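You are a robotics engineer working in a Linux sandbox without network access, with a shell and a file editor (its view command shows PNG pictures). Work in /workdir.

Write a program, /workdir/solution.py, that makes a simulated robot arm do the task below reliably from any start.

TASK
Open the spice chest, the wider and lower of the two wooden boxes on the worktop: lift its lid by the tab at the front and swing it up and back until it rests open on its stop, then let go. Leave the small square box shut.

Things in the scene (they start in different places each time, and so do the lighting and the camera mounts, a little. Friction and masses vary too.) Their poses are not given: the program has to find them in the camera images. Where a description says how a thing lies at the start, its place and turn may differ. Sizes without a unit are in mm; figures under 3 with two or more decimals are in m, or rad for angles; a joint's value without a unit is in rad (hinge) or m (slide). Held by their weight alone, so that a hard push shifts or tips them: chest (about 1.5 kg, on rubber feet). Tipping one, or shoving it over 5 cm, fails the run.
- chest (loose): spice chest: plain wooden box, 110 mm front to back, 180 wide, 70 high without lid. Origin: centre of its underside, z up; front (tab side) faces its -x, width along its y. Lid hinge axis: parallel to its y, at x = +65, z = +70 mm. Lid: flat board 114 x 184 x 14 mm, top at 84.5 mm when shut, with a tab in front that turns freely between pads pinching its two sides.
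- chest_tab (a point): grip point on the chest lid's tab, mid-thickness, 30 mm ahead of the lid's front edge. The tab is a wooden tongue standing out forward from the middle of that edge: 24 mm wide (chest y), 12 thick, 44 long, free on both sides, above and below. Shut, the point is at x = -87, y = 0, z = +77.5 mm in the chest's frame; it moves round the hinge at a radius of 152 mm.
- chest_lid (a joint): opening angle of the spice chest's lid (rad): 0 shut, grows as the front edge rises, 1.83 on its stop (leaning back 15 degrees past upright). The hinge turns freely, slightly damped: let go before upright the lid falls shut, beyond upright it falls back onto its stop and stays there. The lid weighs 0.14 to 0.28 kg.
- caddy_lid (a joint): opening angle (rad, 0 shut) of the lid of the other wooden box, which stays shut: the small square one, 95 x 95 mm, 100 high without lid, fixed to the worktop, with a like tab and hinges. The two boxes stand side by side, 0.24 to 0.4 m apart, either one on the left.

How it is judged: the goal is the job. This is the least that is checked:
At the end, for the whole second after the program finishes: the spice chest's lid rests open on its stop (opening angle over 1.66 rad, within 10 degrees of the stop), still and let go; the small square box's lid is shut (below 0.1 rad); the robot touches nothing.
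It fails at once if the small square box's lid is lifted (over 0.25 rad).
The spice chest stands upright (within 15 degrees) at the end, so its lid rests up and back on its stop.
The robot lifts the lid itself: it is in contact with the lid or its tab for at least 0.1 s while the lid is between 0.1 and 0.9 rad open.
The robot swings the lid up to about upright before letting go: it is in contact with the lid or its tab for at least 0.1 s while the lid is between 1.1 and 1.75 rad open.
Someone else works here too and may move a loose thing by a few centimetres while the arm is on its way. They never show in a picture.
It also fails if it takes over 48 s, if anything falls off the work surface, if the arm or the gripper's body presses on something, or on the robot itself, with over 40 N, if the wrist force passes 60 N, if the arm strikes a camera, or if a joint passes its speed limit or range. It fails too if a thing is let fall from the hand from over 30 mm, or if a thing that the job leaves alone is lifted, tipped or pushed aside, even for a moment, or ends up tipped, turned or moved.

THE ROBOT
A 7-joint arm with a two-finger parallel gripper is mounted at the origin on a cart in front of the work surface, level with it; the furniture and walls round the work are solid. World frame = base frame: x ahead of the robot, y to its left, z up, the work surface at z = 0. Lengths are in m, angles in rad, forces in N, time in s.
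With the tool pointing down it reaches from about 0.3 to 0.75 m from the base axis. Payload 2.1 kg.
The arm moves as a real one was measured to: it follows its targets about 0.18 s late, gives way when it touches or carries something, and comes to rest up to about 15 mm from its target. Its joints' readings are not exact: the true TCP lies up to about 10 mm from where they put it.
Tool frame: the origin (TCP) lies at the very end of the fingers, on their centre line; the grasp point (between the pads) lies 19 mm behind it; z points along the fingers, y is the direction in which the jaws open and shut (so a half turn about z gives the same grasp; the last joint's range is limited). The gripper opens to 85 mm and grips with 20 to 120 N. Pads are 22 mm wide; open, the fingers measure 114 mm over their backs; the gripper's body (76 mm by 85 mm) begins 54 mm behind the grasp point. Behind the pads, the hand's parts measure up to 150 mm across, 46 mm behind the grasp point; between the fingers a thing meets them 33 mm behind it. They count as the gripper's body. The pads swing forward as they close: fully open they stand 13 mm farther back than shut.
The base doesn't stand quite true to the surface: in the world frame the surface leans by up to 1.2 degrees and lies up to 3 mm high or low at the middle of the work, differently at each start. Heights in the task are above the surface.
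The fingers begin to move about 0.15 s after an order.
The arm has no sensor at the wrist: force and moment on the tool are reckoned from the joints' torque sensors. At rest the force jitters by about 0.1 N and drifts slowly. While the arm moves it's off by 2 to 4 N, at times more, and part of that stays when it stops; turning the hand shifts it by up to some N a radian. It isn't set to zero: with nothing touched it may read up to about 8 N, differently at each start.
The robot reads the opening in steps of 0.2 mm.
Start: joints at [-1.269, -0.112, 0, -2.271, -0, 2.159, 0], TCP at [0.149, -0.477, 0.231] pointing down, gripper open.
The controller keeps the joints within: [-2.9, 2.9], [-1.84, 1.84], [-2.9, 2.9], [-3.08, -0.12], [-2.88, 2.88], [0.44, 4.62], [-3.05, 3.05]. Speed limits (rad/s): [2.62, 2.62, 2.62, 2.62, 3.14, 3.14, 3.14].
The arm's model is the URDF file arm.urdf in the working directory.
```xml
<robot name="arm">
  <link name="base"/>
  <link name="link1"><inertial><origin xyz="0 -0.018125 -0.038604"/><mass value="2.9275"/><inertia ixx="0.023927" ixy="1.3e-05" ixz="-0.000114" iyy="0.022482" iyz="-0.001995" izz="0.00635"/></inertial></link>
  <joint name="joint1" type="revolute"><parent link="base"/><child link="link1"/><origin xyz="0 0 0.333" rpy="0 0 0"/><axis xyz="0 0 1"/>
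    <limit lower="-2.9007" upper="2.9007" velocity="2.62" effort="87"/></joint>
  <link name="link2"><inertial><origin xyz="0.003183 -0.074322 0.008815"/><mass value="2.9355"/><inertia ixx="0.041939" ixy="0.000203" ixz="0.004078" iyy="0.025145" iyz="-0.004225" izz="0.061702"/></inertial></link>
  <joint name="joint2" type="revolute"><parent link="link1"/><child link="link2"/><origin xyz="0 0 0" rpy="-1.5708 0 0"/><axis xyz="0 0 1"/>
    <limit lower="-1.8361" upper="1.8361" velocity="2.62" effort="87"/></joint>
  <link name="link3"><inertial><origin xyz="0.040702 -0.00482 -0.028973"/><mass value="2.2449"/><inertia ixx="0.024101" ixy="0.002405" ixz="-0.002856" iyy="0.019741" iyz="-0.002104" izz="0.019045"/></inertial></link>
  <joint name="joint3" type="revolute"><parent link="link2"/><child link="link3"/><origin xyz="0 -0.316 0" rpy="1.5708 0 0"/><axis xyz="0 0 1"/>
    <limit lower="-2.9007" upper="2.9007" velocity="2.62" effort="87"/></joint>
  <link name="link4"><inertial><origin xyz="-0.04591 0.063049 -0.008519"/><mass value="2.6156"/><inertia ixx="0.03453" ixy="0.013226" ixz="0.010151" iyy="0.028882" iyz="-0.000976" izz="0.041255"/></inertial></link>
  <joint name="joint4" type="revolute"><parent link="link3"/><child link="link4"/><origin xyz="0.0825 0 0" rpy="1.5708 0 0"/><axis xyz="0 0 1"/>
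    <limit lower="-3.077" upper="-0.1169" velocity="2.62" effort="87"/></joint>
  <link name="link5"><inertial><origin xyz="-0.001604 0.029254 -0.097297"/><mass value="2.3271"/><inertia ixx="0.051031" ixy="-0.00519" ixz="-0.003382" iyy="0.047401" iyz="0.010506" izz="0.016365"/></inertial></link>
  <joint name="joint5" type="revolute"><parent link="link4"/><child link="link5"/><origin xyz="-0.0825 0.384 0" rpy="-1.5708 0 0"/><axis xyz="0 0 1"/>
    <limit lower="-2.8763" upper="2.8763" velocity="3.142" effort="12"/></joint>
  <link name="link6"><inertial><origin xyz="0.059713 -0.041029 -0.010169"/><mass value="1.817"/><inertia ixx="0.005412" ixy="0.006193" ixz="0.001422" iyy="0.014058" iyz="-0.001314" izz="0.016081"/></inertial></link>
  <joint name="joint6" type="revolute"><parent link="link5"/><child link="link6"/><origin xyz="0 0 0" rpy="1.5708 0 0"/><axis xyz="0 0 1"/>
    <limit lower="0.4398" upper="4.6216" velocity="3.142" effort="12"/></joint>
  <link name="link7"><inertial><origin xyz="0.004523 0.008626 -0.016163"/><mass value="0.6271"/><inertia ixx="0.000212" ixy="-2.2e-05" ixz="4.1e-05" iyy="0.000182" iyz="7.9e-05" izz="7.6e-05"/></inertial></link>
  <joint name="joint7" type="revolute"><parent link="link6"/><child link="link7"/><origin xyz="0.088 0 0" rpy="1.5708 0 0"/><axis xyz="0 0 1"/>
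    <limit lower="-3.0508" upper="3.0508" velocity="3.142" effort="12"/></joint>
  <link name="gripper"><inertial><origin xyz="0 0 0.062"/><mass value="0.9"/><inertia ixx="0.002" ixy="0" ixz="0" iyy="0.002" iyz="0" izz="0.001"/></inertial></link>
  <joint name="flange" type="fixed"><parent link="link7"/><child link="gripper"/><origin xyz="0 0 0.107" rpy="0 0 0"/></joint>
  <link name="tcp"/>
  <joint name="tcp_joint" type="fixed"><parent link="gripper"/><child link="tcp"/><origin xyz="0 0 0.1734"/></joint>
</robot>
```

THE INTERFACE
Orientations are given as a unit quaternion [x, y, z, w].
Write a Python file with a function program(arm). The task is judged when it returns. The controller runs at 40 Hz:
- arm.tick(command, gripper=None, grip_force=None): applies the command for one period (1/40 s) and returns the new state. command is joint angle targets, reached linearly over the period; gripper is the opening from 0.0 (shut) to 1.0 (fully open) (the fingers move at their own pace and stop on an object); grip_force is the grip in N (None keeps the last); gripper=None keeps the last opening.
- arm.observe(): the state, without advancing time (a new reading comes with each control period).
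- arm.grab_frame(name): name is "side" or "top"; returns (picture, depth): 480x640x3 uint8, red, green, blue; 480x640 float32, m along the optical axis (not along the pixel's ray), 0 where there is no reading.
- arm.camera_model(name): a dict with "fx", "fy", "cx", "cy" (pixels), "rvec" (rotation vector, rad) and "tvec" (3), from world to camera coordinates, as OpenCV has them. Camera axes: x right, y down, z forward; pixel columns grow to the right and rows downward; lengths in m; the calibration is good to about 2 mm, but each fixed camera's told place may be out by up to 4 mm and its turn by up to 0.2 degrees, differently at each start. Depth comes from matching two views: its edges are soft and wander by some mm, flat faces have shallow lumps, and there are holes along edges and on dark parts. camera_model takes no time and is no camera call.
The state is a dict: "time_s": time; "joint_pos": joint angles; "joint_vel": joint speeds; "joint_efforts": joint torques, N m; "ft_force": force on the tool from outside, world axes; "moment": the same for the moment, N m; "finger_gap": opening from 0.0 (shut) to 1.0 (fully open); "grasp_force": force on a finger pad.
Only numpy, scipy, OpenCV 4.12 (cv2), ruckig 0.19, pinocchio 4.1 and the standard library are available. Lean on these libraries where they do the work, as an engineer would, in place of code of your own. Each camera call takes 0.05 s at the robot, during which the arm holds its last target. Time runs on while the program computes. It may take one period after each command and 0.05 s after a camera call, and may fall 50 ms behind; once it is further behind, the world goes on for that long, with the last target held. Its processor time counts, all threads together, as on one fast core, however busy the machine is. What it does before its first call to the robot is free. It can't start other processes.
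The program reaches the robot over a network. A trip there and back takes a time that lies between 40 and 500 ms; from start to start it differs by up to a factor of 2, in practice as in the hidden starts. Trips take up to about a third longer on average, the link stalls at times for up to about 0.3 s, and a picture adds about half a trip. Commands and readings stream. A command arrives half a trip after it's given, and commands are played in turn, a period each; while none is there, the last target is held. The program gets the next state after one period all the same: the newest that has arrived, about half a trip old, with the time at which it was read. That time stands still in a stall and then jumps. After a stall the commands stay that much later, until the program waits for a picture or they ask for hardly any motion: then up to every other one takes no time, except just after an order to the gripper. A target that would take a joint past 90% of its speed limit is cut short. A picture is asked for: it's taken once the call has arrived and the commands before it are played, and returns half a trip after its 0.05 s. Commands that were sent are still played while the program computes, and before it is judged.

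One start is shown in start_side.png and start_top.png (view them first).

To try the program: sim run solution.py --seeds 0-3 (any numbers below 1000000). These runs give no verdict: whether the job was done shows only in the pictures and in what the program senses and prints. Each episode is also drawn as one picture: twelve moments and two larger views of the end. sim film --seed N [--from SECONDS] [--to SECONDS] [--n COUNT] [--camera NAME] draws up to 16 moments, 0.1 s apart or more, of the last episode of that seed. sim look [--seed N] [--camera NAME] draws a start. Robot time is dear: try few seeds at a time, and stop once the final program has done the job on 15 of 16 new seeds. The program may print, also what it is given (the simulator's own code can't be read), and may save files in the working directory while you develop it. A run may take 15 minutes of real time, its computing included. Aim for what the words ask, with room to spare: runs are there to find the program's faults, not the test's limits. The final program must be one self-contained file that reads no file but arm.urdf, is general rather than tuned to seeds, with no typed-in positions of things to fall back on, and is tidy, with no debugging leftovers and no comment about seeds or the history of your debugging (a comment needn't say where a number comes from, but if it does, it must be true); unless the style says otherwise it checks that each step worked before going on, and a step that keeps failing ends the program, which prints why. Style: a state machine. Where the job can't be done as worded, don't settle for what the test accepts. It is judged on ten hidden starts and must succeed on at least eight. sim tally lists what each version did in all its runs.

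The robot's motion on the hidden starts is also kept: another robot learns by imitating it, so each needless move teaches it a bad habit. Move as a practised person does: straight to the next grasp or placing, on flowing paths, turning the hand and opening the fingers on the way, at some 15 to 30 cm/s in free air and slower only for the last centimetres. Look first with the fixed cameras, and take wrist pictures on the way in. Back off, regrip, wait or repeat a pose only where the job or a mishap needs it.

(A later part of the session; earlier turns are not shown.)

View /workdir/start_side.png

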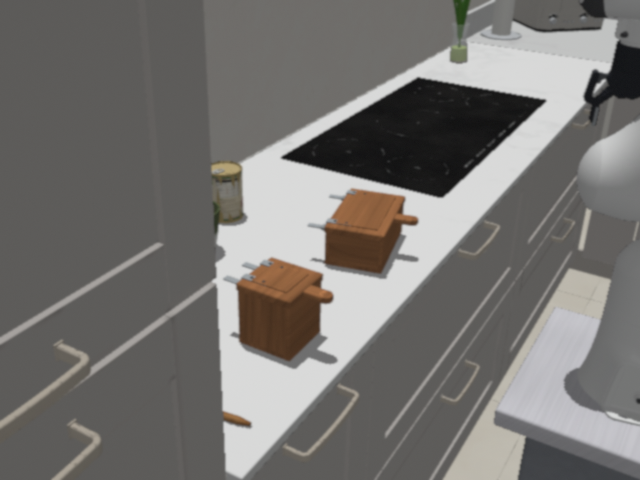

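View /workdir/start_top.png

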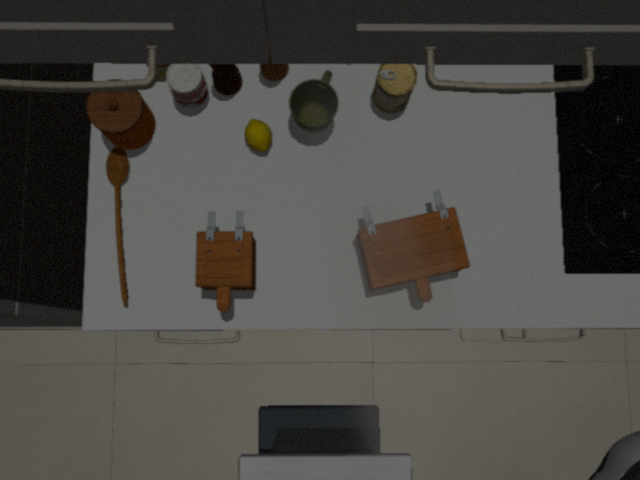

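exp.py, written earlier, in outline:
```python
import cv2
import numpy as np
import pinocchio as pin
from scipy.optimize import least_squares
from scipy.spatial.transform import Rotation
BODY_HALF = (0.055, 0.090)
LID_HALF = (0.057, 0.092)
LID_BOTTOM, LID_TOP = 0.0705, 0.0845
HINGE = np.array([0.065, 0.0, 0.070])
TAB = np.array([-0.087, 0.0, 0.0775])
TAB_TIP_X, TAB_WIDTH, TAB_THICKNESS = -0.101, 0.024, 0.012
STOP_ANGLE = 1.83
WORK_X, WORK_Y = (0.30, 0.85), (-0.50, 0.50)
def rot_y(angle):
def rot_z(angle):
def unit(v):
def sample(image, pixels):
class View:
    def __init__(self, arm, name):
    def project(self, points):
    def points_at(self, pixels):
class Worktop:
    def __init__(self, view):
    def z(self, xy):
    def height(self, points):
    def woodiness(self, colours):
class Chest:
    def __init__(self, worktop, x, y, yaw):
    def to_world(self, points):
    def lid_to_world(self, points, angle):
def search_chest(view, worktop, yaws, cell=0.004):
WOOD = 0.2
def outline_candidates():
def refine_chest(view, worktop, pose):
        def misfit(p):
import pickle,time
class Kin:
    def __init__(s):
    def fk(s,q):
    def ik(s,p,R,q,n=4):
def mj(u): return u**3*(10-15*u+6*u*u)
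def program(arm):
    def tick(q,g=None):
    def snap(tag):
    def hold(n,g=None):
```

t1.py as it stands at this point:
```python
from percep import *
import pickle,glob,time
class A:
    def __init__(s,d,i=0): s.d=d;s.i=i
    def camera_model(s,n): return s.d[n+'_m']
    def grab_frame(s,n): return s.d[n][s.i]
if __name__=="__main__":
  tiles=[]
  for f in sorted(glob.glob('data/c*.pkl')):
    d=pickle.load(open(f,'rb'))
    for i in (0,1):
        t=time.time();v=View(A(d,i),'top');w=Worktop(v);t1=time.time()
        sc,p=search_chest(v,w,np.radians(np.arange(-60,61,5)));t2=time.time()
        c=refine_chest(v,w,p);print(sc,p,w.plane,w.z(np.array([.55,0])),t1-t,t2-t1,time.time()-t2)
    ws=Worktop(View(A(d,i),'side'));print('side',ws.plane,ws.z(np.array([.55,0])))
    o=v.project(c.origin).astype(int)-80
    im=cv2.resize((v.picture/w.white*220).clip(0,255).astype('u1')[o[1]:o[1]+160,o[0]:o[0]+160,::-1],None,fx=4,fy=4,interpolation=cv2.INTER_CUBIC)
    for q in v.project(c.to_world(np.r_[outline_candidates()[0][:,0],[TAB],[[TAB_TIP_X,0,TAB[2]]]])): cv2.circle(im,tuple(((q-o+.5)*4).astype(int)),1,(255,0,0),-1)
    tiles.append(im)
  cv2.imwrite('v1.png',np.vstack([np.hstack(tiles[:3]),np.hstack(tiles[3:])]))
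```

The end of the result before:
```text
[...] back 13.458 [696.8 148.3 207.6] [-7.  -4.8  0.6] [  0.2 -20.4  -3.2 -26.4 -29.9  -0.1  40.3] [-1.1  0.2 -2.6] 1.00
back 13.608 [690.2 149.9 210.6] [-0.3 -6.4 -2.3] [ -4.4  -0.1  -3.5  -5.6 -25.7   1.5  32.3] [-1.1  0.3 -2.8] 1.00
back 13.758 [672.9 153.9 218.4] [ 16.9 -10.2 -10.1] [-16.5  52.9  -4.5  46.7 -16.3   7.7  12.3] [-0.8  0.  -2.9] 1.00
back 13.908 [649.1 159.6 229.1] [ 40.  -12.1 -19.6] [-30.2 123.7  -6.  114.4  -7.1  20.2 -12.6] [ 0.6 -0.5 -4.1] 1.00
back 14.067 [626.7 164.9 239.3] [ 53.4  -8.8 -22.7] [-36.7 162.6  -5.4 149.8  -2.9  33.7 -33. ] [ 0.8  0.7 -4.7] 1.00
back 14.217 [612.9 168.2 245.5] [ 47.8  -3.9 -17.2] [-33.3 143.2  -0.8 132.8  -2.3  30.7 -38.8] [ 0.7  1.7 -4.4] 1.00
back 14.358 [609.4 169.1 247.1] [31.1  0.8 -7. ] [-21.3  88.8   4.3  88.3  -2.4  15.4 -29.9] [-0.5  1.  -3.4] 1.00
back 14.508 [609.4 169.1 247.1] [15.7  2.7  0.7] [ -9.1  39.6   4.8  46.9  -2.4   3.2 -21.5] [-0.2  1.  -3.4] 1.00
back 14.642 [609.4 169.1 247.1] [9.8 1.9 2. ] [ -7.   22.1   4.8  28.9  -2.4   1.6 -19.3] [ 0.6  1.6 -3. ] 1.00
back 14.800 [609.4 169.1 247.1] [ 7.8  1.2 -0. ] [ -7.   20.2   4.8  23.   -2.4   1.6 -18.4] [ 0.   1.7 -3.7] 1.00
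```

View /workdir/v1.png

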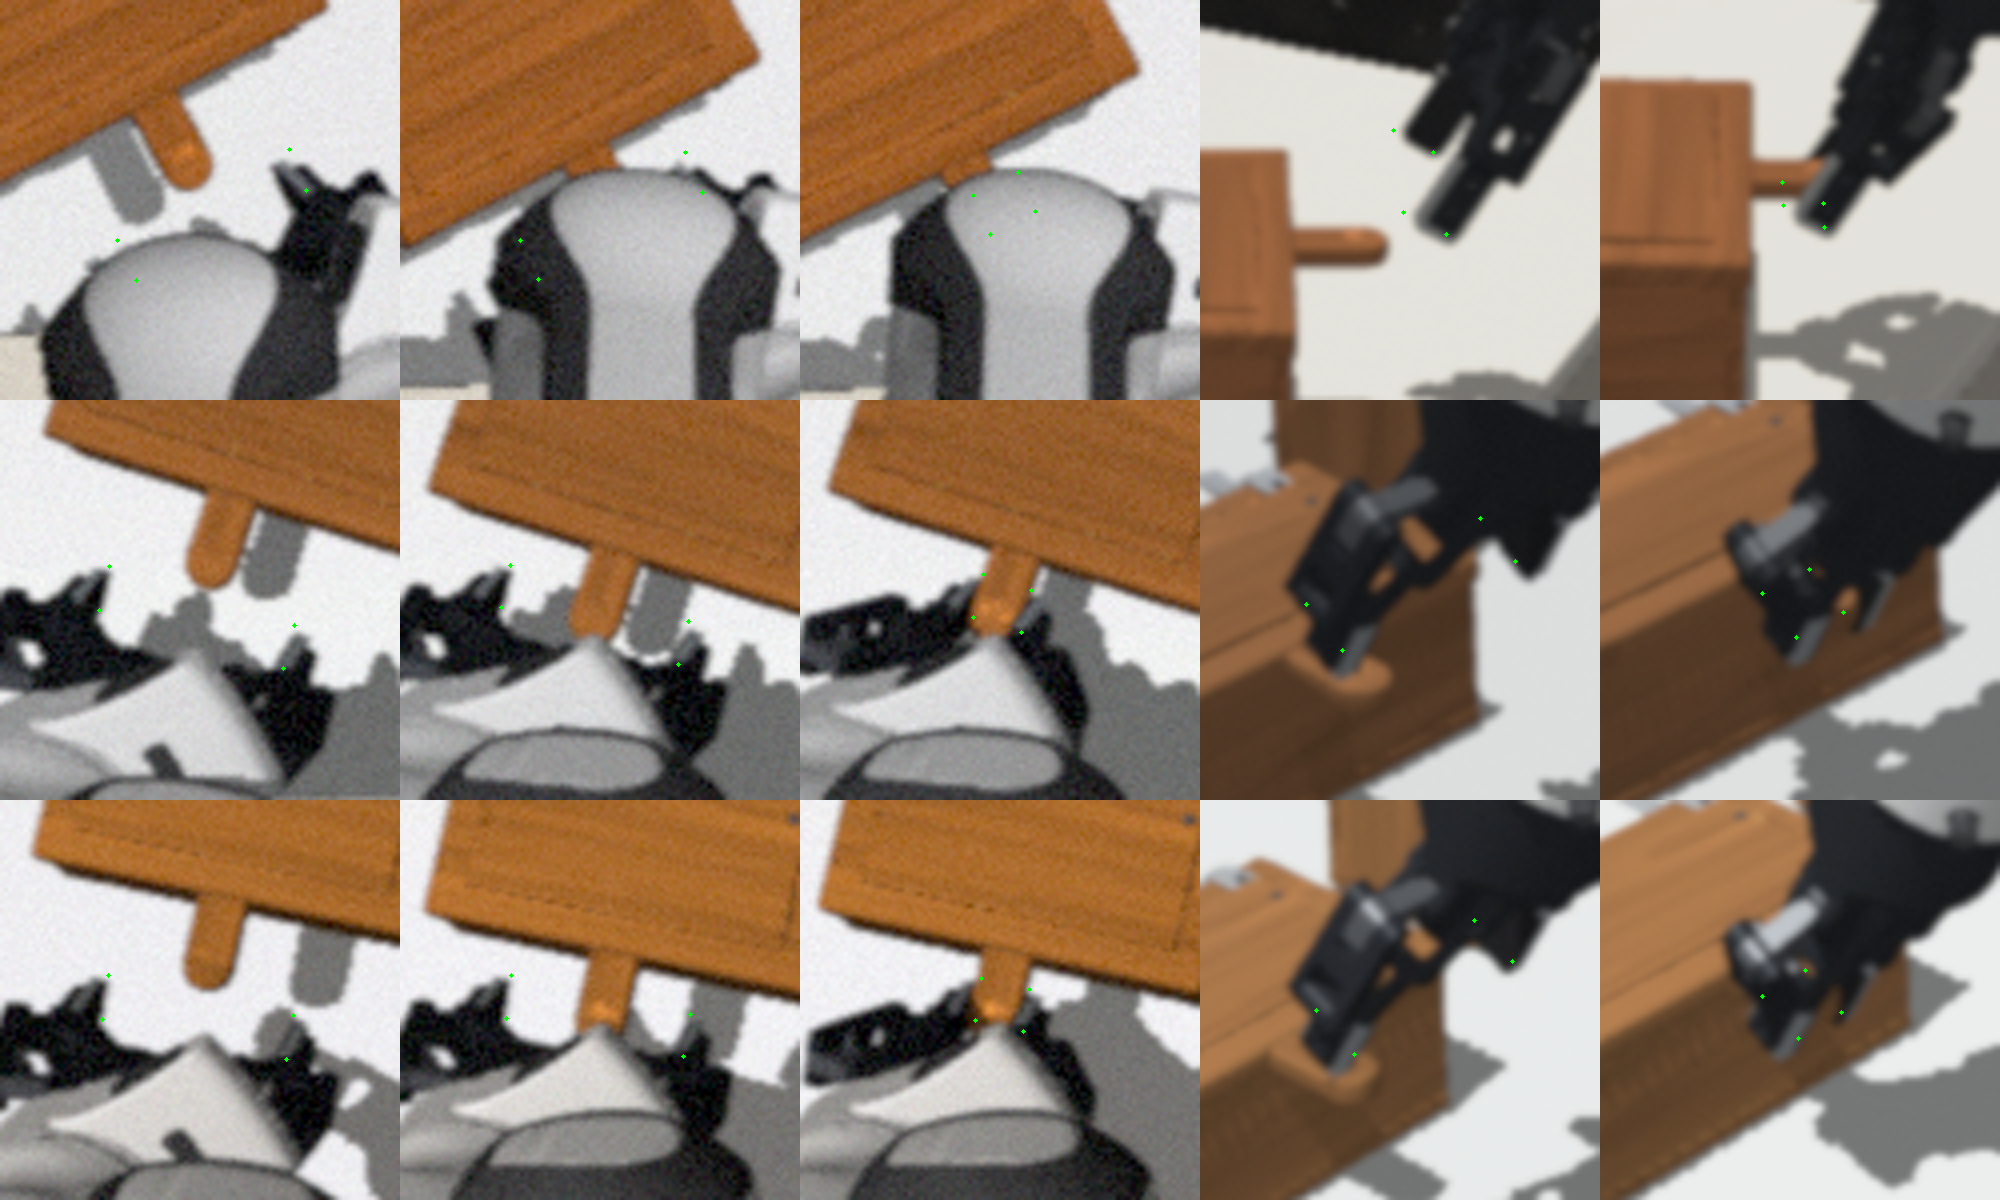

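```bash
cd /workdir; cat > t3.py <<'E'
import numpy as np,pickle,glob
np.set_printoptions(precision=4,suppress=True,linewidth=200)
for f in sorted(glob.glob('data/e_*.pkl')):
    L=pickle.load(open(f,'rb'))['log']; print(f)
    res={}
    for d in np.arange(0,.25,.0125):
        rows=[[] for _ in range(7)]
        for ph in('go','down','back'):
            S=[l for l in L if l[0]==ph or (ph=='go' and l[0]=='hover')]
            t=np.array([l[2]['time_s'] for l in S]); tc=np.arange(len(S))/40; tc=tc+np.median(t-tc)
            qc=np.array([l[1] for l in S]);q=np.array([l[2]['joint_pos'] for l in S]);v=np.array([l[2]['joint_vel'] for l in S])
            for j in range(7):
                vc=np.gradient(np.interp(tc,t,v[:,j]),tc)
                m=abs(v[:,j])>.02
                rows[j].append(np.c_[np.interp(t-d,tc,qc[:,j])-q[:,j],v[:,j],np.sign(v[:,j]),np.interp(t,tc,vc),np.ones(len(t))][m])
        out=[]
        for j in range(7):
            A=np.vstack(rows[j]); x=np.linalg.lstsq(A[:,1:],A[:,0],rcond=None)[0]; out.append(np.r_[x,np.std(A[:,1:]@x-A[:,0])])
        res[d]=np.array(out)
    for d in (list(res)[8],): print(d);print(res[d])
    for ph in('hover','down','back'):
        l=[l for l in L if l[0]==ph][-1]; print(ph,l[1]-l[2]['joint_pos'])
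E
python t3.py
cat > t4.py <<'E'
from exp import *
k=Kin();np.set_printoptions(precision=2,suppress=True,linewidth=200)
q0=np.array([-1.269, -0.112, 0, -2.271, -0, 2.159, 0])
for pitch in(65,70,75):
  for x,y,yaw in[(.47,0,0),(.47,-.07,.5),(.5,-.16,.5),(.5,.25,-.5),(.62,.25,.3),(.47,.1,.5)]:
    R=rot_z(yaw)@rot_y(-np.radians(90-pitch))@np.diag([1,-1,-1.]); g=np.array([x,y,0])+rot_z(yaw)@TAB+.016*R[:,2]
    q=q0.copy();q[0]=0;o=[]
    for p in (g+rot_z(yaw)@[-.04,0,.04],g,g+rot_z(yaw)@[.198,0,.137]):
        A=k.fk(q)
        for u in np.linspace(0,1,30): q=k.ik(A.translation+u*(p-A.translation),pin.exp3(u*pin.log3(R@A.rotation.T))@A.rotation,q)
        o.append(q)
    k.fk(q); top=k.d.oMi[7].translation-.09*R[:,2]
    print(pitch,x,y,yaw,*o,top)
E
python t4.py
```

```text
data/e_0.531_-0.072.pkl
0.1
[[ 0.2284  0.0098  0.0092  0.0005  0.0045]
 [ 0.2082  0.0327  0.0329 -0.0032  0.0096]
 [-0.3963  0.0219  0.0256 -0.0097  0.009 ]
 [ 0.2522  0.0255  0.0428  0.0024  0.0082]
 [ 0.2093  0.0249  0.0185  0.0125  0.0048]
 [ 0.2447  0.0098  0.0256  0.0049  0.0041]
 [ 0.241   0.0226  0.0222 -0.0226  0.0049]]
hover [ 0.0163  0.0204 -0.015   0.0153  0.0374  0.0118 -0.0461]
down [ 0.0144  0.0223 -0.0136  0.0227  0.0386  0.0101 -0.0457]
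back [-0.0149 -0.0202  0.0094 -0.0202 -0.0117 -0.007  -0.0212]
data/e_0.573_0.185.pkl
0.1
[[ 0.212   0.0082  0.0147  0.0023  0.0061]
 [ 0.2423  0.028   0.0308 -0.0028  0.0078]
 [ 0.1786  0.0061  0.022  -0.0147  0.01  ]
 [ 0.2572  0.0242  0.0322 -0.0024  0.0065]
 [ 0.1936  0.0246  0.0158 -0.0096  0.0026]
 [ 0.2293  0.0065  0.0282  0.007   0.0072]
 [ 0.2145  0.0126  0.0151  0.0126  0.0093]]
hover [ 0.0158  0.0225 -0.0156  0.0216 -0.0318  0.0099  0.0355]
down [-0.0094  0.0206  0.0032  0.0218 -0.0335  0.0144  0.033 ]
back [ 0.009  -0.0204 -0.0066 -0.0226  0.017  -0.0022  0.011 ]
data/e_0.588_0.171.pkl
0.1
[[ 0.1712  0.0075  0.0056  0.0007  0.0059]
 [ 0.2148  0.0244  0.0198 -0.0027  0.0058]
 [ 0.1577  0.004   0.0151 -0.0153  0.0089]
 [ 0.2222  0.0234  0.0217 -0.0008  0.0046]
 [ 0.1551  0.0248  0.0088 -0.009   0.0014]
 [ 0.1854  0.0071  0.0198  0.0071  0.005 ]
 [ 0.1729  0.013   0.0067  0.013   0.0088]]
hover [ 0.0156  0.0226 -0.0158  0.0227 -0.0327  0.0111  0.0363]
down [-0.009   0.0207  0.0017  0.0231 -0.0343  0.0163  0.0332]
back [ 0.007  -0.0202 -0.0048 -0.022   0.0024 -0.0016  0.0182]
65 0.47 0 0 [-0.   -0.42  0.   -3.22 -0.    3.24 -0.  ] [-0.   -0.05  0.   -3.08  0.    3.47 -0.  ] [-0.   -0.03  0.   -2.45 -0.    2.86  0.  ] [ 0.43 -0.    0.54]
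65 0.47 -0.07 0.5 [-0.21 -0.28 -0.21 -2.91  0.91  2.78 -1.75] [-0.28 -0.04  0.01 -2.77  1.3   2.83 -2.01] [-0.08 -0.04  0.02 -2.41  0.54  2.69 -1.01] [ 0.44 -0.09  0.54]
65 0.5 -0.16 0.5 [-0.49 -0.07 -0.11 -2.66  0.87  2.64 -1.88] [-0.5   0.1   0.01 -2.58  1.07  2.73 -1.98] [-0.25  0.08  0.01 -2.24  0.56  2.58 -1.18] [ 0.47 -0.18  0.54]
65 0.5 0.25 -0.5 [ 0.71  0.08  0.08 -2.46 -0.78  2.52  1.94] [ 0.7   0.21 -0.01 -2.42 -0.9   2.62  1.98] [ 0.41  0.16 -0.01 -2.12 -0.57  2.48  1.31] [0.47 0.27 0.54]
65 0.62 0.25 0.3 [ 0.42  0.12 -0.09 -2.58 -0.5   3.13  0.53] [ 0.35  0.32 -0.06 -2.41 -0.72  3.17  0.72] [ 0.35  0.51  0.03 -1.67 -0.09  2.61  0.14] [0.58 0.24 0.54]
65 0.47 0.1 0.5 [ 0.53 -0.39 -0.37 -3.1   0.73  3.14 -1.08] [ 0.31 -0.04 -0.01 -2.77  1.81  3.06 -1.99] [ 0.25 -0.    0.01 -2.4   0.31  2.81 -0.51] [0.44 0.08 0.54]
70 0.47 0 0 [-0.   -0.44  0.   -3.17 -0.    3.08  0.  ] [-0.   -0.1   0.   -3.04 -0.    3.29 -0.  ] [-0.   -0.01  0.   -2.37 -0.    2.72  0.  ] [ 0.46 -0.    0.55]
70 0.47 -0.07 0.5 [-0.23 -0.28 -0.17 -2.91  0.68  2.78 -1.52] [-0.25 -0.04  0.   -2.79  1.04  2.87 -1.74] [-0.09 -0.02  0.02 -2.36  0.37  2.61 -0.86] [ 0.46 -0.07  0.55]
70 0.5 -0.16 0.5 [-0.48 -0.07 -0.1  -2.66  0.69  2.66 -1.69] [-0.48  0.09  0.01 -2.59  0.86  2.76 -1.77] [-0.24  0.1   0.01 -2.19  0.4   2.52 -1.03] [ 0.49 -0.16  0.55]
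70 0.5 0.25 -0.5 [ 0.69  0.08  0.07 -2.46 -0.64  2.55  1.79] [ 0.67  0.2  -0.01 -2.42 -0.73  2.65  1.81] [ 0.4   0.18 -0.01 -2.07 -0.42  2.43  1.18] [0.49 0.25 0.55]
70 0.62 0.25 0.3 [ 0.38  0.11  0.   -2.54 -0.21  3.    0.28] [ 0.38  0.3  -0.01 -2.4  -0.24  3.05  0.31] [ 0.37  0.55  0.01 -1.57 -0.05  2.46  0.11] [0.61 0.25 0.55]
70 0.47 0.1 0.5 [ 0.29 -0.38 -0.17 -3.07  0.49  3.01 -0.85] [ 0.34 -0.05 -0.02 -2.83  1.29  3.08 -1.46] [ 0.24  0.02  0.01 -2.34  0.19  2.69 -0.41] [0.46 0.1  0.55]
75 0.47 0 0 [-0.   -0.44  0.   -3.1  -0.    2.93  0.  ] [-0.   -0.12  0.   -2.98 -0.    3.12  0.  ] [-0.    0.02  0.   -2.29 -0.    2.58  0.  ] [ 0.49 -0.    0.56]
75 0.47 -0.07 0.5 [-0.26 -0.27 -0.13 -2.89  0.46  2.75 -1.31] [-0.26 -0.05  0.   -2.79  0.73  2.87 -1.45] [-0.08  0.01  0.02 -2.3   0.24  2.51 -0.74] [ 0.49 -0.06  0.56]
75 0.5 -0.16 0.5 [-0.48 -0.07 -0.09 -2.65  0.5   2.66 -1.5 ] [-0.47  0.09  0.01 -2.59  0.62  2.77 -1.53] [-0.23  0.12  0.01 -2.14  0.27  2.44 -0.91] [ 0.52 -0.15  0.56]
75 0.5 0.25 -0.5 [ 0.67  0.07  0.06 -2.46 -0.48  2.57  1.63] [ 0.65  0.2  -0.01 -2.42 -0.54  2.67  1.62] [ 0.38  0.2  -0.01 -2.02 -0.29  2.37  1.06] [0.52 0.24 0.56]
75 0.62 0.25 0.3 [ 0.38  0.12  0.02 -2.48 -0.1   2.86  0.19] [ 0.39  0.31 -0.   -2.34 -0.1   2.91  0.19] [ 0.37  0.6   0.   -1.44 -0.03  2.3   0.09] [0.64 0.26 0.56]
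75 0.47 0.1 0.5 [ 0.18 -0.36 -0.07 -3.03  0.3   2.89 -0.68] [ 0.26 -0.08 -0.02 -2.88  0.67  3.04 -0.92] [ 0.24  0.04  0.01 -2.26  0.12  2.56 -0.34] [0.49 0.11 0.56]
```

```bash
cd /workdir; cat > solution.py <<'E'
"""Opens the spice chest: pinches the lid's tab, swings the lid round its hinge onto its stop, lets go.

The chest is found in the top camera, and again from just above the tab, as it may have been moved.
The job is the state machine in class Job.
"""
from collections import deque

import cv2
import numpy as np
import pinocchio as pin
import ruckig
from scipy.interpolate import BPoly
from scipy.optimize import least_squares

cv2.setNumThreads(1)

# The chest, in its own frame, lid shut.
BODY_HALF = (0.055, 0.090)
LID_HALF = (0.057, 0.092)
LID_BOTTOM, LID_TOP = 0.0705, 0.0845
HINGE = np.array([0.065, 0.0, 0.070])
TAB = np.array([-0.087, 0.0, 0.0775])
TAB_END_X, TAB_WIDTH = -0.101, 0.024
STOP_ANGLE = 1.83

# Vision.
WORK_X, WORK_Y = (0.30, 0.80), (-0.48, 0.48)    # the part of the worktop that is searched
WOOD = 0.2                                      # least woodiness of wood
MIN_MATCH = 0.5                                 # least template score of a shut chest

# The arm.
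DT = 1 / 40
JOINT_LAG = 0.18
JOINT_DEAD_BAND = np.array([0.012, 0.021, 0.006, 0.022, 0.022, 0.008, 0.012])   # lost to friction, rad
JOINT_MARGIN = 0.04
MAX_JOINT_STEP = 1.8 * DT
TRIM_GAIN, MAX_TRIM = 1.5, 0.015                # integral correction of the pads' position: 1/s, m
FULL_GAP = 0.085

# The job.
PAD_POINT = np.array([0.0, 0.0, -0.016])        # where the tab is held, in the tool frame
HOVER = np.array([-0.03, 0.0, 0.055])           # from the tab, in the chest's axes
WITHDRAWAL = np.array([-0.12, 0.0, 0.035])      # from the open lid's tab, in the chest's axes
END_PITCH = np.radians(65)                      # keeps the wrist in front of the wall cabinets
SWING_ANGLE = STOP_ANGLE - 0.01                 # pressing on the stop would rock the chest
OPENING, GRIP_FORCE = 0.75, 20.0
FREE_SPEED, SWING_SPEED, NEAR_SPEED = 0.28, 0.15, 0.08
BUMP_FORCE, JAM_FORCE = 12.0, 20.0
MAX_TRIES = 3
LAST_START = 33.0                               # a try begun later wouldn't end in time, s


class StepFailed(Exception):
    """A step didn't work; the message says why."""


def rot_y(angle):
    return pin.rpy.rpyToMatrix(0.0, angle, 0.0)


def rot_z(angle):
    return pin.rpy.rpyToMatrix(0.0, 0.0, angle)


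def unit(v):
    return v / np.linalg.norm(v, axis=-1, keepdims=True)


# ---------------------------------------------------------------- vision

class View:
    """One picture from the top camera, with its geometry. Pixel arrays have the shape (m, n, 2)."""

    def __init__(self, arm):
        model = arm.camera_model("top")
        picture, self.depth = arm.grab_frame("top")
        self.picture = picture.astype(np.float32)
        self.R = pin.exp3(np.ravel(model["rvec"]).astype(float))
        self.t = np.ravel(model["tvec"])
        self.focal = np.array([model["fx"], model["fy"]])
        self.centre = np.array([model["cx"], model["cy"]])

    def project(self, points):
        local = points @ self.R.T + self.t
        return local[..., :2] / local[..., 2:] * self.focal + self.centre

    def colours(self, pixels):
        return cv2.remap(self.picture, pixels.astype(np.float32), None, cv2.INTER_LINEAR)

    def points(self, pixels):
        """The world points seen at these pixels, NaN where there is no depth."""
        depth = cv2.remap(self.depth, pixels.astype(np.float32), None, cv2.INTER_NEAREST)
        depth = np.where(depth > 0, depth, np.nan)[..., None]
        return (np.concatenate([(pixels - self.centre) / self.focal * depth, depth], -1) - self.t) @ self.R


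class Worktop:
    """The plane and the colour of the work surface."""

    def __init__(self, view):
        xy = np.dstack(np.meshgrid(np.arange(*WORK_X, 0.008), np.arange(*WORK_Y, 0.008)))
        pixels = view.project(np.dstack([xy, np.zeros(xy.shape[:2])]))
        points = view.points(pixels).reshape(-1, 3)
        basis = np.c_[points[:, :2], np.ones(len(points))]
        self.plane = np.zeros(3)
        for tolerance in (0.03, 0.015, 0.008, 0.006):
            on = np.abs(basis @ self.plane - points[:, 2]) < tolerance
            if on.mean() < 0.1:
                raise StepFailed("the worktop isn't in the picture")
            self.plane = np.linalg.lstsq(basis[on], points[on, 2], rcond=None)[0]
        self.white = np.median(view.colours(pixels).reshape(-1, 3)[on], axis=0)
        self.lean = pin.exp3(np.cross([0.0, 0.0, 1.0], unit(np.r_[-self.plane[:2], 1.0])))
        # The middle of the surface is within 3 mm of z = 0, so most of a height seen there is the camera's error.
        self.depth_error = 0.7 * points[on, 2].mean()

    def z(self, xy):
        return xy @ self.plane[:2] + self.plane[2] - self.depth_error

    def height(self, seen_points):
        return seen_points[..., 2] - self.depth_error - self.z(seen_points[..., :2])

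    def woodiness(self, colours):
        """Near 0 on anything grey or black, shadows included, and well over WOOD on the boxes."""
        colours = colours / self.white
        red, blue = colours[..., 0], colours[..., 2]
        return (red - blue) / (red + blue + 0.15)


class Chest:
    """A pose of the chest standing on the worktop."""

    def __init__(self, worktop, x, y, yaw):
        self.pose = np.array([x, y, yaw])
        self.origin = np.array([x, y, worktop.z(self.pose[:2])])
        self.R = worktop.lean @ rot_z(yaw)

    def to_world(self, points):
        return points @ self.R.T + self.origin

    def lid_to_world(self, points, angle):
        """Where points of the shut lid are once it's open by the angle."""
        return self.to_world((points - HINGE) @ rot_y(angle).T + HINGE)

    def lid_angle(self, tab):
        """The opening angle that puts the tab nearest to this world point."""
        x, _, z = self.R.T @ (tab - self.origin) - HINGE
        shut_x, _, shut_z = TAB - HINGE
        return np.arctan2(z, -x) - np.arctan2(shut_z, -shut_x)

    def hand_rotation(self, pitch):
        """Jaws along the hinge, fingers pointing at the chest and down by the pitch."""
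        return self.R @ rot_y(pitch - np.pi / 2) @ np.diag([1.0, -1.0, -1.0])


def match_lid(view, worktop, x_range, y_range, yaws, cell=0.005):
    """The score and rough (x, y, yaw) of the best match of the shut lid to the wood seen at its height."""
    xy = np.dstack(np.meshgrid(np.arange(*x_range, cell), np.arange(*y_range, cell), indexing="ij"))
    pixels = view.project(np.dstack([xy, worktop.z(xy) + LID_TOP]))
    above = worktop.height(view.points(pixels)) - LID_TOP
    wood = worktop.woodiness(view.colours(pixels)) > WOOD
    evidence = np.zeros(above.shape, np.float32)        # stays 0 where the arm hides the view
    evidence[wood & (np.abs(above) < 0.015)] = 1.0
    evidence[(above < -0.03) | (wood & (above > 0.02))] = -1.0

    half = int(0.13 / cell)
    dx, dy = np.mgrid[-half:half + 1, -half:half + 1] * cell
    matches = []
    for yaw in yaws:
        x, y = dx * np.cos(yaw) + dy * np.sin(yaw), np.abs(dy * np.cos(yaw) - dx * np.sin(yaw))
        outside_lid = np.maximum(np.abs(x) - LID_HALF[0], y - LID_HALF[1])
        outside_tab = np.maximum.reduce([TAB_END_X - x, x, y - TAB_WIDTH / 2])
        outside = np.minimum(outside_lid, outside_tab)
        template = np.clip(-outside / cell, -1, 1) * (outside < 0.02)
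        template = (template / template.clip(0).sum()).astype(np.float32)
        scores = cv2.filter2D(evidence, -1, template, borderType=cv2.BORDER_CONSTANT)
        _, score, _, (col, row) = cv2.minMaxLoc(scores)
        matches.append((score, np.r_[xy[row, col], yaw]))
    return max(matches, key=lambda match: match[0])


def outline_stations():
    """Stations round the shut chest: points at three levels, of which the outermost is seen, and normals."""
    levels = ((LID_HALF, LID_TOP), (LID_HALF, LID_BOTTOM), (BODY_HALF, 0.003))
    points, normals = [], []
    for axis, spots in ((0, np.linspace(-0.085, 0.085, 35)), (1, np.linspace(-0.045, 0.045, 19))):
        for sign in (-1, 1):
            normal, along = sign * np.eye(3)[axis], np.eye(3)[1 - axis]
            for spot in spots:
                points.append([spot * along + half[axis] * normal + [0, 0, z] for half, z in levels])
                normals.append(normal)
    return np.array(points), np.array(normals)


def fit_outline(view, worktop, pose):
    """Refines (x, y, yaw) by fitting the chest's outline to the edges of the wood."""
    stations, normals = outline_stations()
    rows = np.arange(len(stations))
    for span in (7.0, 4.0):
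        chest = Chest(worktop, *pose)
        pixels = view.project(chest.to_world(stations))
        outward = unit(view.project(chest.to_world(stations[:, 0] + 0.01 * normals)) - pixels[:, 0])
        level = np.einsum("nlk,nk->nl", pixels, outward).argmax(1)
        points, pixels = stations[rows, level], pixels[rows, level]

        # Lit or shaded, the wood is dark in blue: the edge is where blue rises on the way out.
        steps = np.arange(-span, span + 0.1, 0.5)
        probes = pixels[:, None] + steps[:, None] * outward[:, None]
        colours = view.colours(probes)
        blue, wood = colours[..., 2] / worktop.white[2], worktop.woodiness(colours)
        inner, outer = blue[:, :3].mean(1), blue[:, -3:].mean(1)
        hidden = (worktop.height(view.points(probes)) > LID_TOP + 0.025).any(1)
        clear = (wood[:, :3].mean(1) > WOOD / 2) & (outer > inner + 0.15) & ~hidden
        if min((clear & (normals[:, axis] != 0)).sum() for axis in (0, 1)) < 6:
            raise StepFailed("too little of the chest's outline shows")
        edge = steps[0] - 0.25 + 0.5 * (blue < (inner + outer)[:, None] / 2).sum(1)
        seen = pixels + edge[:, None] * outward

        def misfit(p):
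            return ((view.project(Chest(worktop, *p).to_world(points)) - seen) * outward).sum(1)[clear]

        fit = least_squares(misfit, pose, loss="soft_l1", f_scale=0.5, x_scale=[0.002, 0.002, 0.02], ftol=1e-3)
        pose = fit.x
    if np.median(np.abs(fit.fun)) > 1.0:
        raise StepFailed("the outline seen isn't the chest's")
    return Chest(worktop, *pose)


def find_chest(view, worktop, near=None):
    """The shut chest, anywhere on the worktop or near an earlier pose."""
    if near is None:
        score, pose = match_lid(view, worktop, WORK_X, WORK_Y, np.radians(np.arange(-80, 81, 8)))
    else:
        x, y, yaw = near.pose
        score, pose = match_lid(view, worktop, (x - 0.17, x + 0.17), (y - 0.19, y + 0.19),
                                yaw + np.radians(np.arange(-24, 25, 6)))
    if score < MIN_MATCH:
        raise StepFailed("no shut chest is in the picture")
    return fit_outline(view, worktop, pose)


def lid_stands_open(view, worktop, chest):
    """Whether there is wood, well above a shut lid, where the upper part of the open lid belongs."""
    x, y = np.meshgrid(np.linspace(-0.055, -0.025, 6), np.linspace(-0.08, 0.08, 17))
    pixels = view.project(chest.lid_to_world(np.dstack([x, y, np.full_like(x, LID_BOTTOM)]), STOP_ANGLE))
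    height = worktop.height(view.points(pixels))
    raised_wood = (worktop.woodiness(view.colours(pixels)) > WOOD) & (height > LID_TOP + 0.03)
    return raised_wood.sum() > max(10, 0.5 * (height < 0.25).sum())


# ---------------------------------------------------------------- motion

def timing(length, speed):
    """Distances along a path, one per period, from rest to rest with limited jerk."""
    request, trajectory = ruckig.InputParameter(1), ruckig.Trajectory(1)
    request.current_position, request.target_position = [0.0], [length]
    request.max_velocity, request.max_acceleration, request.max_jerk = [speed], [2.5 * speed], [12 * speed]
    ruckig.Ruckig(1).calculate(request, trajectory)
    times = np.arange(DT, trajectory.duration + DT, DT)
    return [trajectory.at_time(min(t, trajectory.duration))[0][0] for t in times]


class Hand:
    """Moves the point between the pads along Cartesian paths, making up for the joints' friction."""

    def __init__(self, arm):
        self.arm = arm
        self.model = pin.buildModelFromUrdf("arm.urdf")
        tcp = self.model.frames[self.model.getFrameId("tcp")]
        self.frame = self.model.addFrame(pin.Frame(
            "pads", tcp.parentJoint, tcp.placement * pin.SE3(np.eye(3), PAD_POINT), pin.FrameType.OP_FRAME))
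        self.data = self.model.createData()

        self.state = arm.observe()
        self.q = np.array(self.state["joint_pos"])      # the joints' reference
        self.lagged_q = self.q.copy()                   # where that would put joints without friction
        self.friction = np.zeros(7)                     # direction of each joint's friction, -1 to 1
        start = self.forward(self.q)
        self.goal, self.rotation = start.translation, start.rotation
        self.trail = deque([self.goal], maxlen=int(0.6 / DT))
        self.trim = np.zeros(3)
        self.trimming = True
        self.opening = 1.0

    def forward(self, q):
        pin.framesForwardKinematics(self.model, self.data, q)
        return self.data.oMf[self.frame].copy()

    def inverse(self, position, rotation):
        """Joint angles near the reference for this pose, with the elbow kept upright."""
        q = self.q.copy()
        for _ in range(3):
            pose = self.forward(q)
            error = np.r_[position - pose.translation, pin.log3(rotation @ pose.rotation.T)]
            J = pin.computeFrameJacobian(self.model, self.data, q, self.frame, pin.LOCAL_WORLD_ALIGNED)
            posture = -0.05 * q[2] * np.eye(7)[2]
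            q += posture + J.T @ np.linalg.solve(J @ J.T + 1e-4 * np.eye(6), error - J @ posture)
            q = np.clip(q, self.model.lowerPositionLimit + JOINT_MARGIN, self.model.upperPositionLimit - JOINT_MARGIN)
        return q

    @property
    def position(self):
        return self.forward(np.array(self.state["joint_pos"])).translation

    @property
    def force(self):
        return np.array(self.state["ft_force"])

    @property
    def gap(self):
        return self.state["finger_gap"] * FULL_GAP

    def path_error(self):
        """From the pads to the nearest point of the recent path, so that mere lateness doesn't count."""
        trail = np.array(self.trail) - self.position
        legs = np.diff(trail, axis=0)
        share = np.clip(-(trail[:-1] * legs).sum(1) / ((legs ** 2).sum(1) + 1e-12), 0, 1)
        nearest = trail[:-1] + share[:, None] * legs
        return nearest[np.linalg.norm(nearest, axis=1).argmin()]

    def step(self):
        """One control period towards the goal."""
        move = self.inverse(self.goal + self.trim, self.rotation) - self.q
        self.q += move / max(1.0, np.abs(move).max() / MAX_JOINT_STEP)
        travel = (self.q - self.lagged_q) * DT / JOINT_LAG
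        self.lagged_q += travel
        self.friction = np.clip(self.friction + np.clip(travel / 0.001, -0.4, 0.4), -1, 1)
        self.state = self.arm.tick(self.q + JOINT_DEAD_BAND * self.friction, self.opening, GRIP_FORCE)
        self.trail.append(self.goal)
        if self.trimming:
            self.trim = np.clip(self.trim + TRIM_GAIN * DT * self.path_error(), -MAX_TRIM, MAX_TRIM)

    def follow(self, points, rotation, speed, guard=None):
        """Runs along a polyline while turning to the rotation. The guard may raise StepFailed."""
        lengths = np.r_[0, np.cumsum(np.linalg.norm(np.diff(points, axis=0), axis=1))]
        total = max(lengths[-1], 1e-6)
        first, turn = self.rotation, pin.log3(rotation @ self.rotation.T)
        for distance in timing(total, speed):
            self.goal = np.array([np.interp(distance, lengths, axis) for axis in points.T])
            self.rotation = pin.exp3(turn * distance / total) @ first
            self.step()
            if guard:
                guard()

    def glide(self, controls, rotation, speed, guard=None):
        """Follows the Bezier curve from the present goal with these further control points."""
        curve = BPoly(np.array([self.goal, *controls])[:, None], [0, 1])
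        self.follow(curve(np.linspace(0, 1, 100)), rotation, speed, guard)

    def wait_for(self, condition, timeout):
        """Holds the goal until the condition is met; False if it isn't in time."""
        for _ in range(int(timeout / DT)):
            if condition():
                return True
            self.step()
        return condition()

    def is_still(self):
        return np.abs(self.state["joint_vel"]).max() < 0.06

    def force_guard(self, limit, complaint):
        """A guard against the force changing by more than the limit from what it is now."""
        rest = self.force

        def guard():
            if np.linalg.norm(self.force - rest) > limit:
                raise StepFailed(complaint)
        return guard

    def give_up_path(self):
        """Makes the place where the pads are the goal, which takes the load off whatever they touch."""
        self.goal = self.position
        self.trail.extend([self.goal] * self.trail.maxlen)


# ---------------------------------------------------------------- the job

class Job:
    """The state machine. Each state is a method that returns the next state, or raises StepFailed."""

    def __init__(self, arm):
        self.arm = arm
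        self.hand = Hand(arm)
        self.worktop = None
        self.chest = None
        self.near_chest = False
        self.grip_offset = np.zeros(3)      # the pads by the joints' readings, less the tab by the camera

    def run(self):
        state, failures = self.look, 0
        while state:
            try:
                state = state()
            except StepFailed as failure:
                failures += 1
                print(f"{state.__name__} failed: {failure}")
                if self.near_chest:
                    self.back_off()
                if failures >= MAX_TRIES or self.hand.state["time_s"] > LAST_START:
                    print(f"Giving up after {failures} tries: {failure}.")
                    return
                state = self.look
        print("The chest's lid rests open on its stop.")

    def tab(self):
        return self.chest.to_world(TAB)

    def hover_point(self):
        return self.tab() + self.chest.R @ HOVER

    def grasp_rotation(self):
        """Leans the hand to leave the lid in the camera's sight, less so where the arm has to fold tightly."""
        pitch = np.interp(np.linalg.norm(self.tab()[:2]), [0.40, 0.52], np.radians([86, 72]))
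        return self.chest.hand_rotation(pitch)

    def holds_tab(self):
        return abs(self.hand.gap - TAB_WIDTH) < 0.005

    def look(self):
        view = View(self.arm)
        self.worktop = self.worktop or Worktop(view)
        if self.chest and lid_stands_open(view, self.worktop, self.chest):
            return None
        self.chest = find_chest(view, self.worktop)
        return self.approach

    def approach(self):
        """One sweep, bowed away from the base and above both boxes, that comes down in front of the tab."""
        hand, hover = self.hand, self.hover_point()
        start, chord = hand.goal, hover - hand.goal
        controls = [start + chord / 3, start + 2 * chord / 3]
        radius = min(np.linalg.norm(start[:2]), np.linalg.norm(hover[:2]))
        for control in controls:
            control[:2] *= max(1.0, radius / np.linalg.norm(control[:2]))
            control[2] = max(start[2], hover[2])
        hand.opening = OPENING
        hand.glide([*controls, hover], self.grasp_rotation(), FREE_SPEED)
        self.near_chest = True
        return self.look_again

    def look_again(self):
        self.chest = find_chest(View(self.arm), self.worktop, near=self.chest)
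        return self.reach_in

    def reach_in(self):
        hand, hover = self.hand, self.hover_point()
        guard = hand.force_guard(BUMP_FORCE, "the fingers bumped into something")
        hand.glide([hover, hover, self.tab()], self.grasp_rotation(), NEAR_SPEED, guard)

        def arrived():
            guard()
            return np.linalg.norm(hand.position - hand.goal) < 0.004
        if not hand.wait_for(arrived, 2.5):
            raise StepFailed("the pads didn't get to the tab")
        return self.grip

    def grip(self):
        hand = self.hand
        hand.opening, hand.trimming = 0.0, False
        hand.wait_for(lambda: hand.state["grasp_force"] > GRIP_FORCE / 2 or hand.gap < TAB_WIDTH / 2, 2.5)
        if not self.holds_tab():
            raise StepFailed(f"the fingers closed to {hand.gap * 1000:.0f} mm, not on the tab")
        self.grip_offset = hand.position - self.tab()
        return self.swing

    def swing(self):
        hand = self.hand
        jam_guard = hand.force_guard(JAM_FORCE, "the lid resists")

        def guard():
            jam_guard()
            if not self.holds_tab():
                raise StepFailed("the tab slipped from the fingers")

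        def on_stop():
            guard()
            return self.chest.lid_angle(hand.position - self.grip_offset) > STOP_ANGLE - 0.08 and hand.is_still()

        arc = np.array([self.chest.lid_to_world(TAB, angle) for angle in np.linspace(0, SWING_ANGLE, 100)])
        hand.follow(arc - arc[0] + hand.goal, self.chest.hand_rotation(END_PITCH), SWING_SPEED, guard)
        if not hand.wait_for(on_stop, 2.0):
            raise StepFailed("the lid didn't get to its stop")
        return self.let_go

    def let_go(self):
        hand = self.hand
        hand.opening = OPENING
        if not hand.wait_for(lambda: hand.gap > TAB_WIDTH + 0.012, 2.0):
            raise StepFailed("the fingers didn't open")
        return self.withdraw

    def withdraw(self):
        hand = self.hand
        hand.glide([hand.goal + self.chest.R @ WITHDRAWAL], hand.rotation, FREE_SPEED)
        self.near_chest, hand.trimming = False, True
        if not hand.wait_for(lambda: np.linalg.norm(hand.position - hand.goal) < 0.02, 2.0):
            raise StepFailed("the hand didn't get clear of the lid")
        return self.verify

    def verify(self):
        if not lid_stands_open(View(self.arm), self.worktop, self.chest):
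            raise StepFailed("the lid isn't seen standing open")
        return None

    def back_off(self):
        """After a mishap: lets go and clears the lid's sweep and the camera's view of it."""
        hand = self.hand
        hand.give_up_path()
        hand.opening = OPENING
        hand.wait_for(lambda: hand.gap > TAB_WIDTH + 0.012, 2.0)
        clear = self.hover_point() + [0.0, 0.0, 0.12]
        via = np.r_[clear[:2], max(hand.goal[2], self.hover_point()[2])]
        hand.glide([via, clear], self.grasp_rotation(), SWING_SPEED)
        self.near_chest, hand.trimming = False, True


def program(arm):
    Job(arm).run()
E
cat > wrap.py <<'E'

import pickle as _pk, time as _t
_program=program
class _Spy:
    def __init__(s,a): s.a=a; s.log=[]; s.pics=[]; s.ph=''; s.job=None
    def observe(s): return s.a.observe()
    def camera_model(s,n): return s.a.camera_model(n)
    def grab_frame(s,n):
        r=s.a.grab_frame(n); s.pics.append({'tag':s.ph,n:[r],n+'_m':s.a.camera_model(n),'s':s.a.observe()}); return r
    def tick(s,q,g=None,f=None):
        st=s.a.tick(q,g,f); h=s.job.hand; s.log.append((s.ph,np.array(q),st,h.goal.copy(),h.trim.copy())); return st
def program(arm):
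    np.set_printoptions(precision=1,suppress=True,linewidth=200)
    spy=_Spy(arm); job=Job(spy); spy.job=job; poses=[]
    def wrap(name):
        f=getattr(job,name)
        def g():
            spy.ph=name; n=len(spy.log); F0=job.hand.force
            try: return f()
            finally:
                h=job.hand; F=[np.linalg.norm(l[2]['ft_force']-F0) for l in spy.log[n:]] or [0]
                x=''
                if name.startswith('look') and job.chest: x='pose %s'%(job.chest.pose*[1e3,1e3,57.3]); poses.append(job.chest.pose)
                if name=='swing': x='angle %.3f'%job.chest.lid_angle(h.position-job.grip_offset)
                print('%-10s t=%.2f err'%(name,h.state['time_s']),(h.position-h.goal)*1e3,'trim',h.trim*1e3,'dF',h.force-F0,'max %.1f gap %.1f'%(max(F),h.gap*1e3),x)
                if name in SNAP: spy.grab_frame('side')
        g.__name__=name; setattr(job,name,g)
    for n in 'look approach look_again reach_in grip swing let_go withdraw verify back_off'.split(): wrap(n)
    HOOK(job)
    job.run()
    _pk.dump(dict(log=spy.log,pics=spy.pics,poses=poses),open('data/r_%.3f_%.3f.pkl'%tuple(poses[0][:2]),'wb'))
SNAP=()
def HOOK(job): pass
E
cat solution.py wrap.py > dbg.py
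cat > t1.py <<'E'
from solution import *
import pickle,glob,time
class A:
    def __init__(s,d,i=0): s.d=d;s.i=i
    def camera_model(s,n): return s.d[n+'_m']
    def grab_frame(s,n): return s.d[n][s.i]
if __name__=="__main__":
  np.set_printoptions(precision=4,suppress=True)
  for f in sorted(glob.glob('data/c*.pkl')):
    d=pickle.load(open(f,'rb'));t=time.time();v=View(A(d));w=Worktop(v);c=find_chest(v,w);print(c.pose,time.time()-t,lid_stands_open(v,w,c))
  for f in sorted(glob.glob('data/e_*.pkl')):
    D=pickle.load(open(f,'rb'));v=View(A(D['pics'][0]));w=Worktop(v);c=find_chest(v,w)
    for d in D['pics']:
        v=View(A(d));t=time.time()
        try: r=find_chest(v,w,c).pose
        except StepFailed as e: r=e
        print(d['tag'],r,time.time()-t,lid_stands_open(v,w,c))
E
python t1.py
```

```text
[ 0.5003 -0.16    0.0732] 0.08337569236755371 False
[ 0.5874  0.171  -0.2424] 0.06851077079772949 False
[ 0.5297 -0.0719  0.4698] 0.060164451599121094 False
[ 0.5728  0.1851 -0.3034] 0.05931973457336426 False
[ 0.5632  0.2469 -0.2013] 0.053609371185302734 False
[ 0.5658 -0.1705 -0.0866] 0.045972347259521484 False
start [ 0.5297 -0.0717  0.4712] 0.015495777130126953 False
hover [ 0.5298 -0.0717  0.4711] 0.014392852783203125 False
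down [ 0.5297 -0.0716  0.4694] 0.016804218292236328 False
closed [ 0.5288 -0.0696  0.4418] 0.014564037322998047 False
up no shut chest is in the picture 0.01149439811706543 True
end no shut chest is in the picture 0.00936746597290039 True
start [ 0.5728  0.1852 -0.3032] 0.019301652908325195 False
hover [ 0.5727  0.1851 -0.3015] 0.019074678421020508 False
down [ 0.5728  0.1851 -0.3025] 0.01992964744567871 False
closed [ 0.5728  0.1851 -0.3024] 0.019406557083129883 False
up no shut chest is in the picture 0.011529207229614258 True
end no shut chest is in the picture 0.01158905029296875 True
start [ 0.5875  0.1711 -0.2404] 0.019704341888427734 False
hover [ 0.5875  0.1711 -0.2407] 0.017788171768188477 False
down [ 0.5875  0.171  -0.2416] 0.01718759536743164 False
closed [ 0.5882  0.1718 -0.2504] 0.017445802688598633 False
up no shut chest is in the picture 0.010701179504394531 False
end no shut chest is in the picture 0.011270523071289062 True
```

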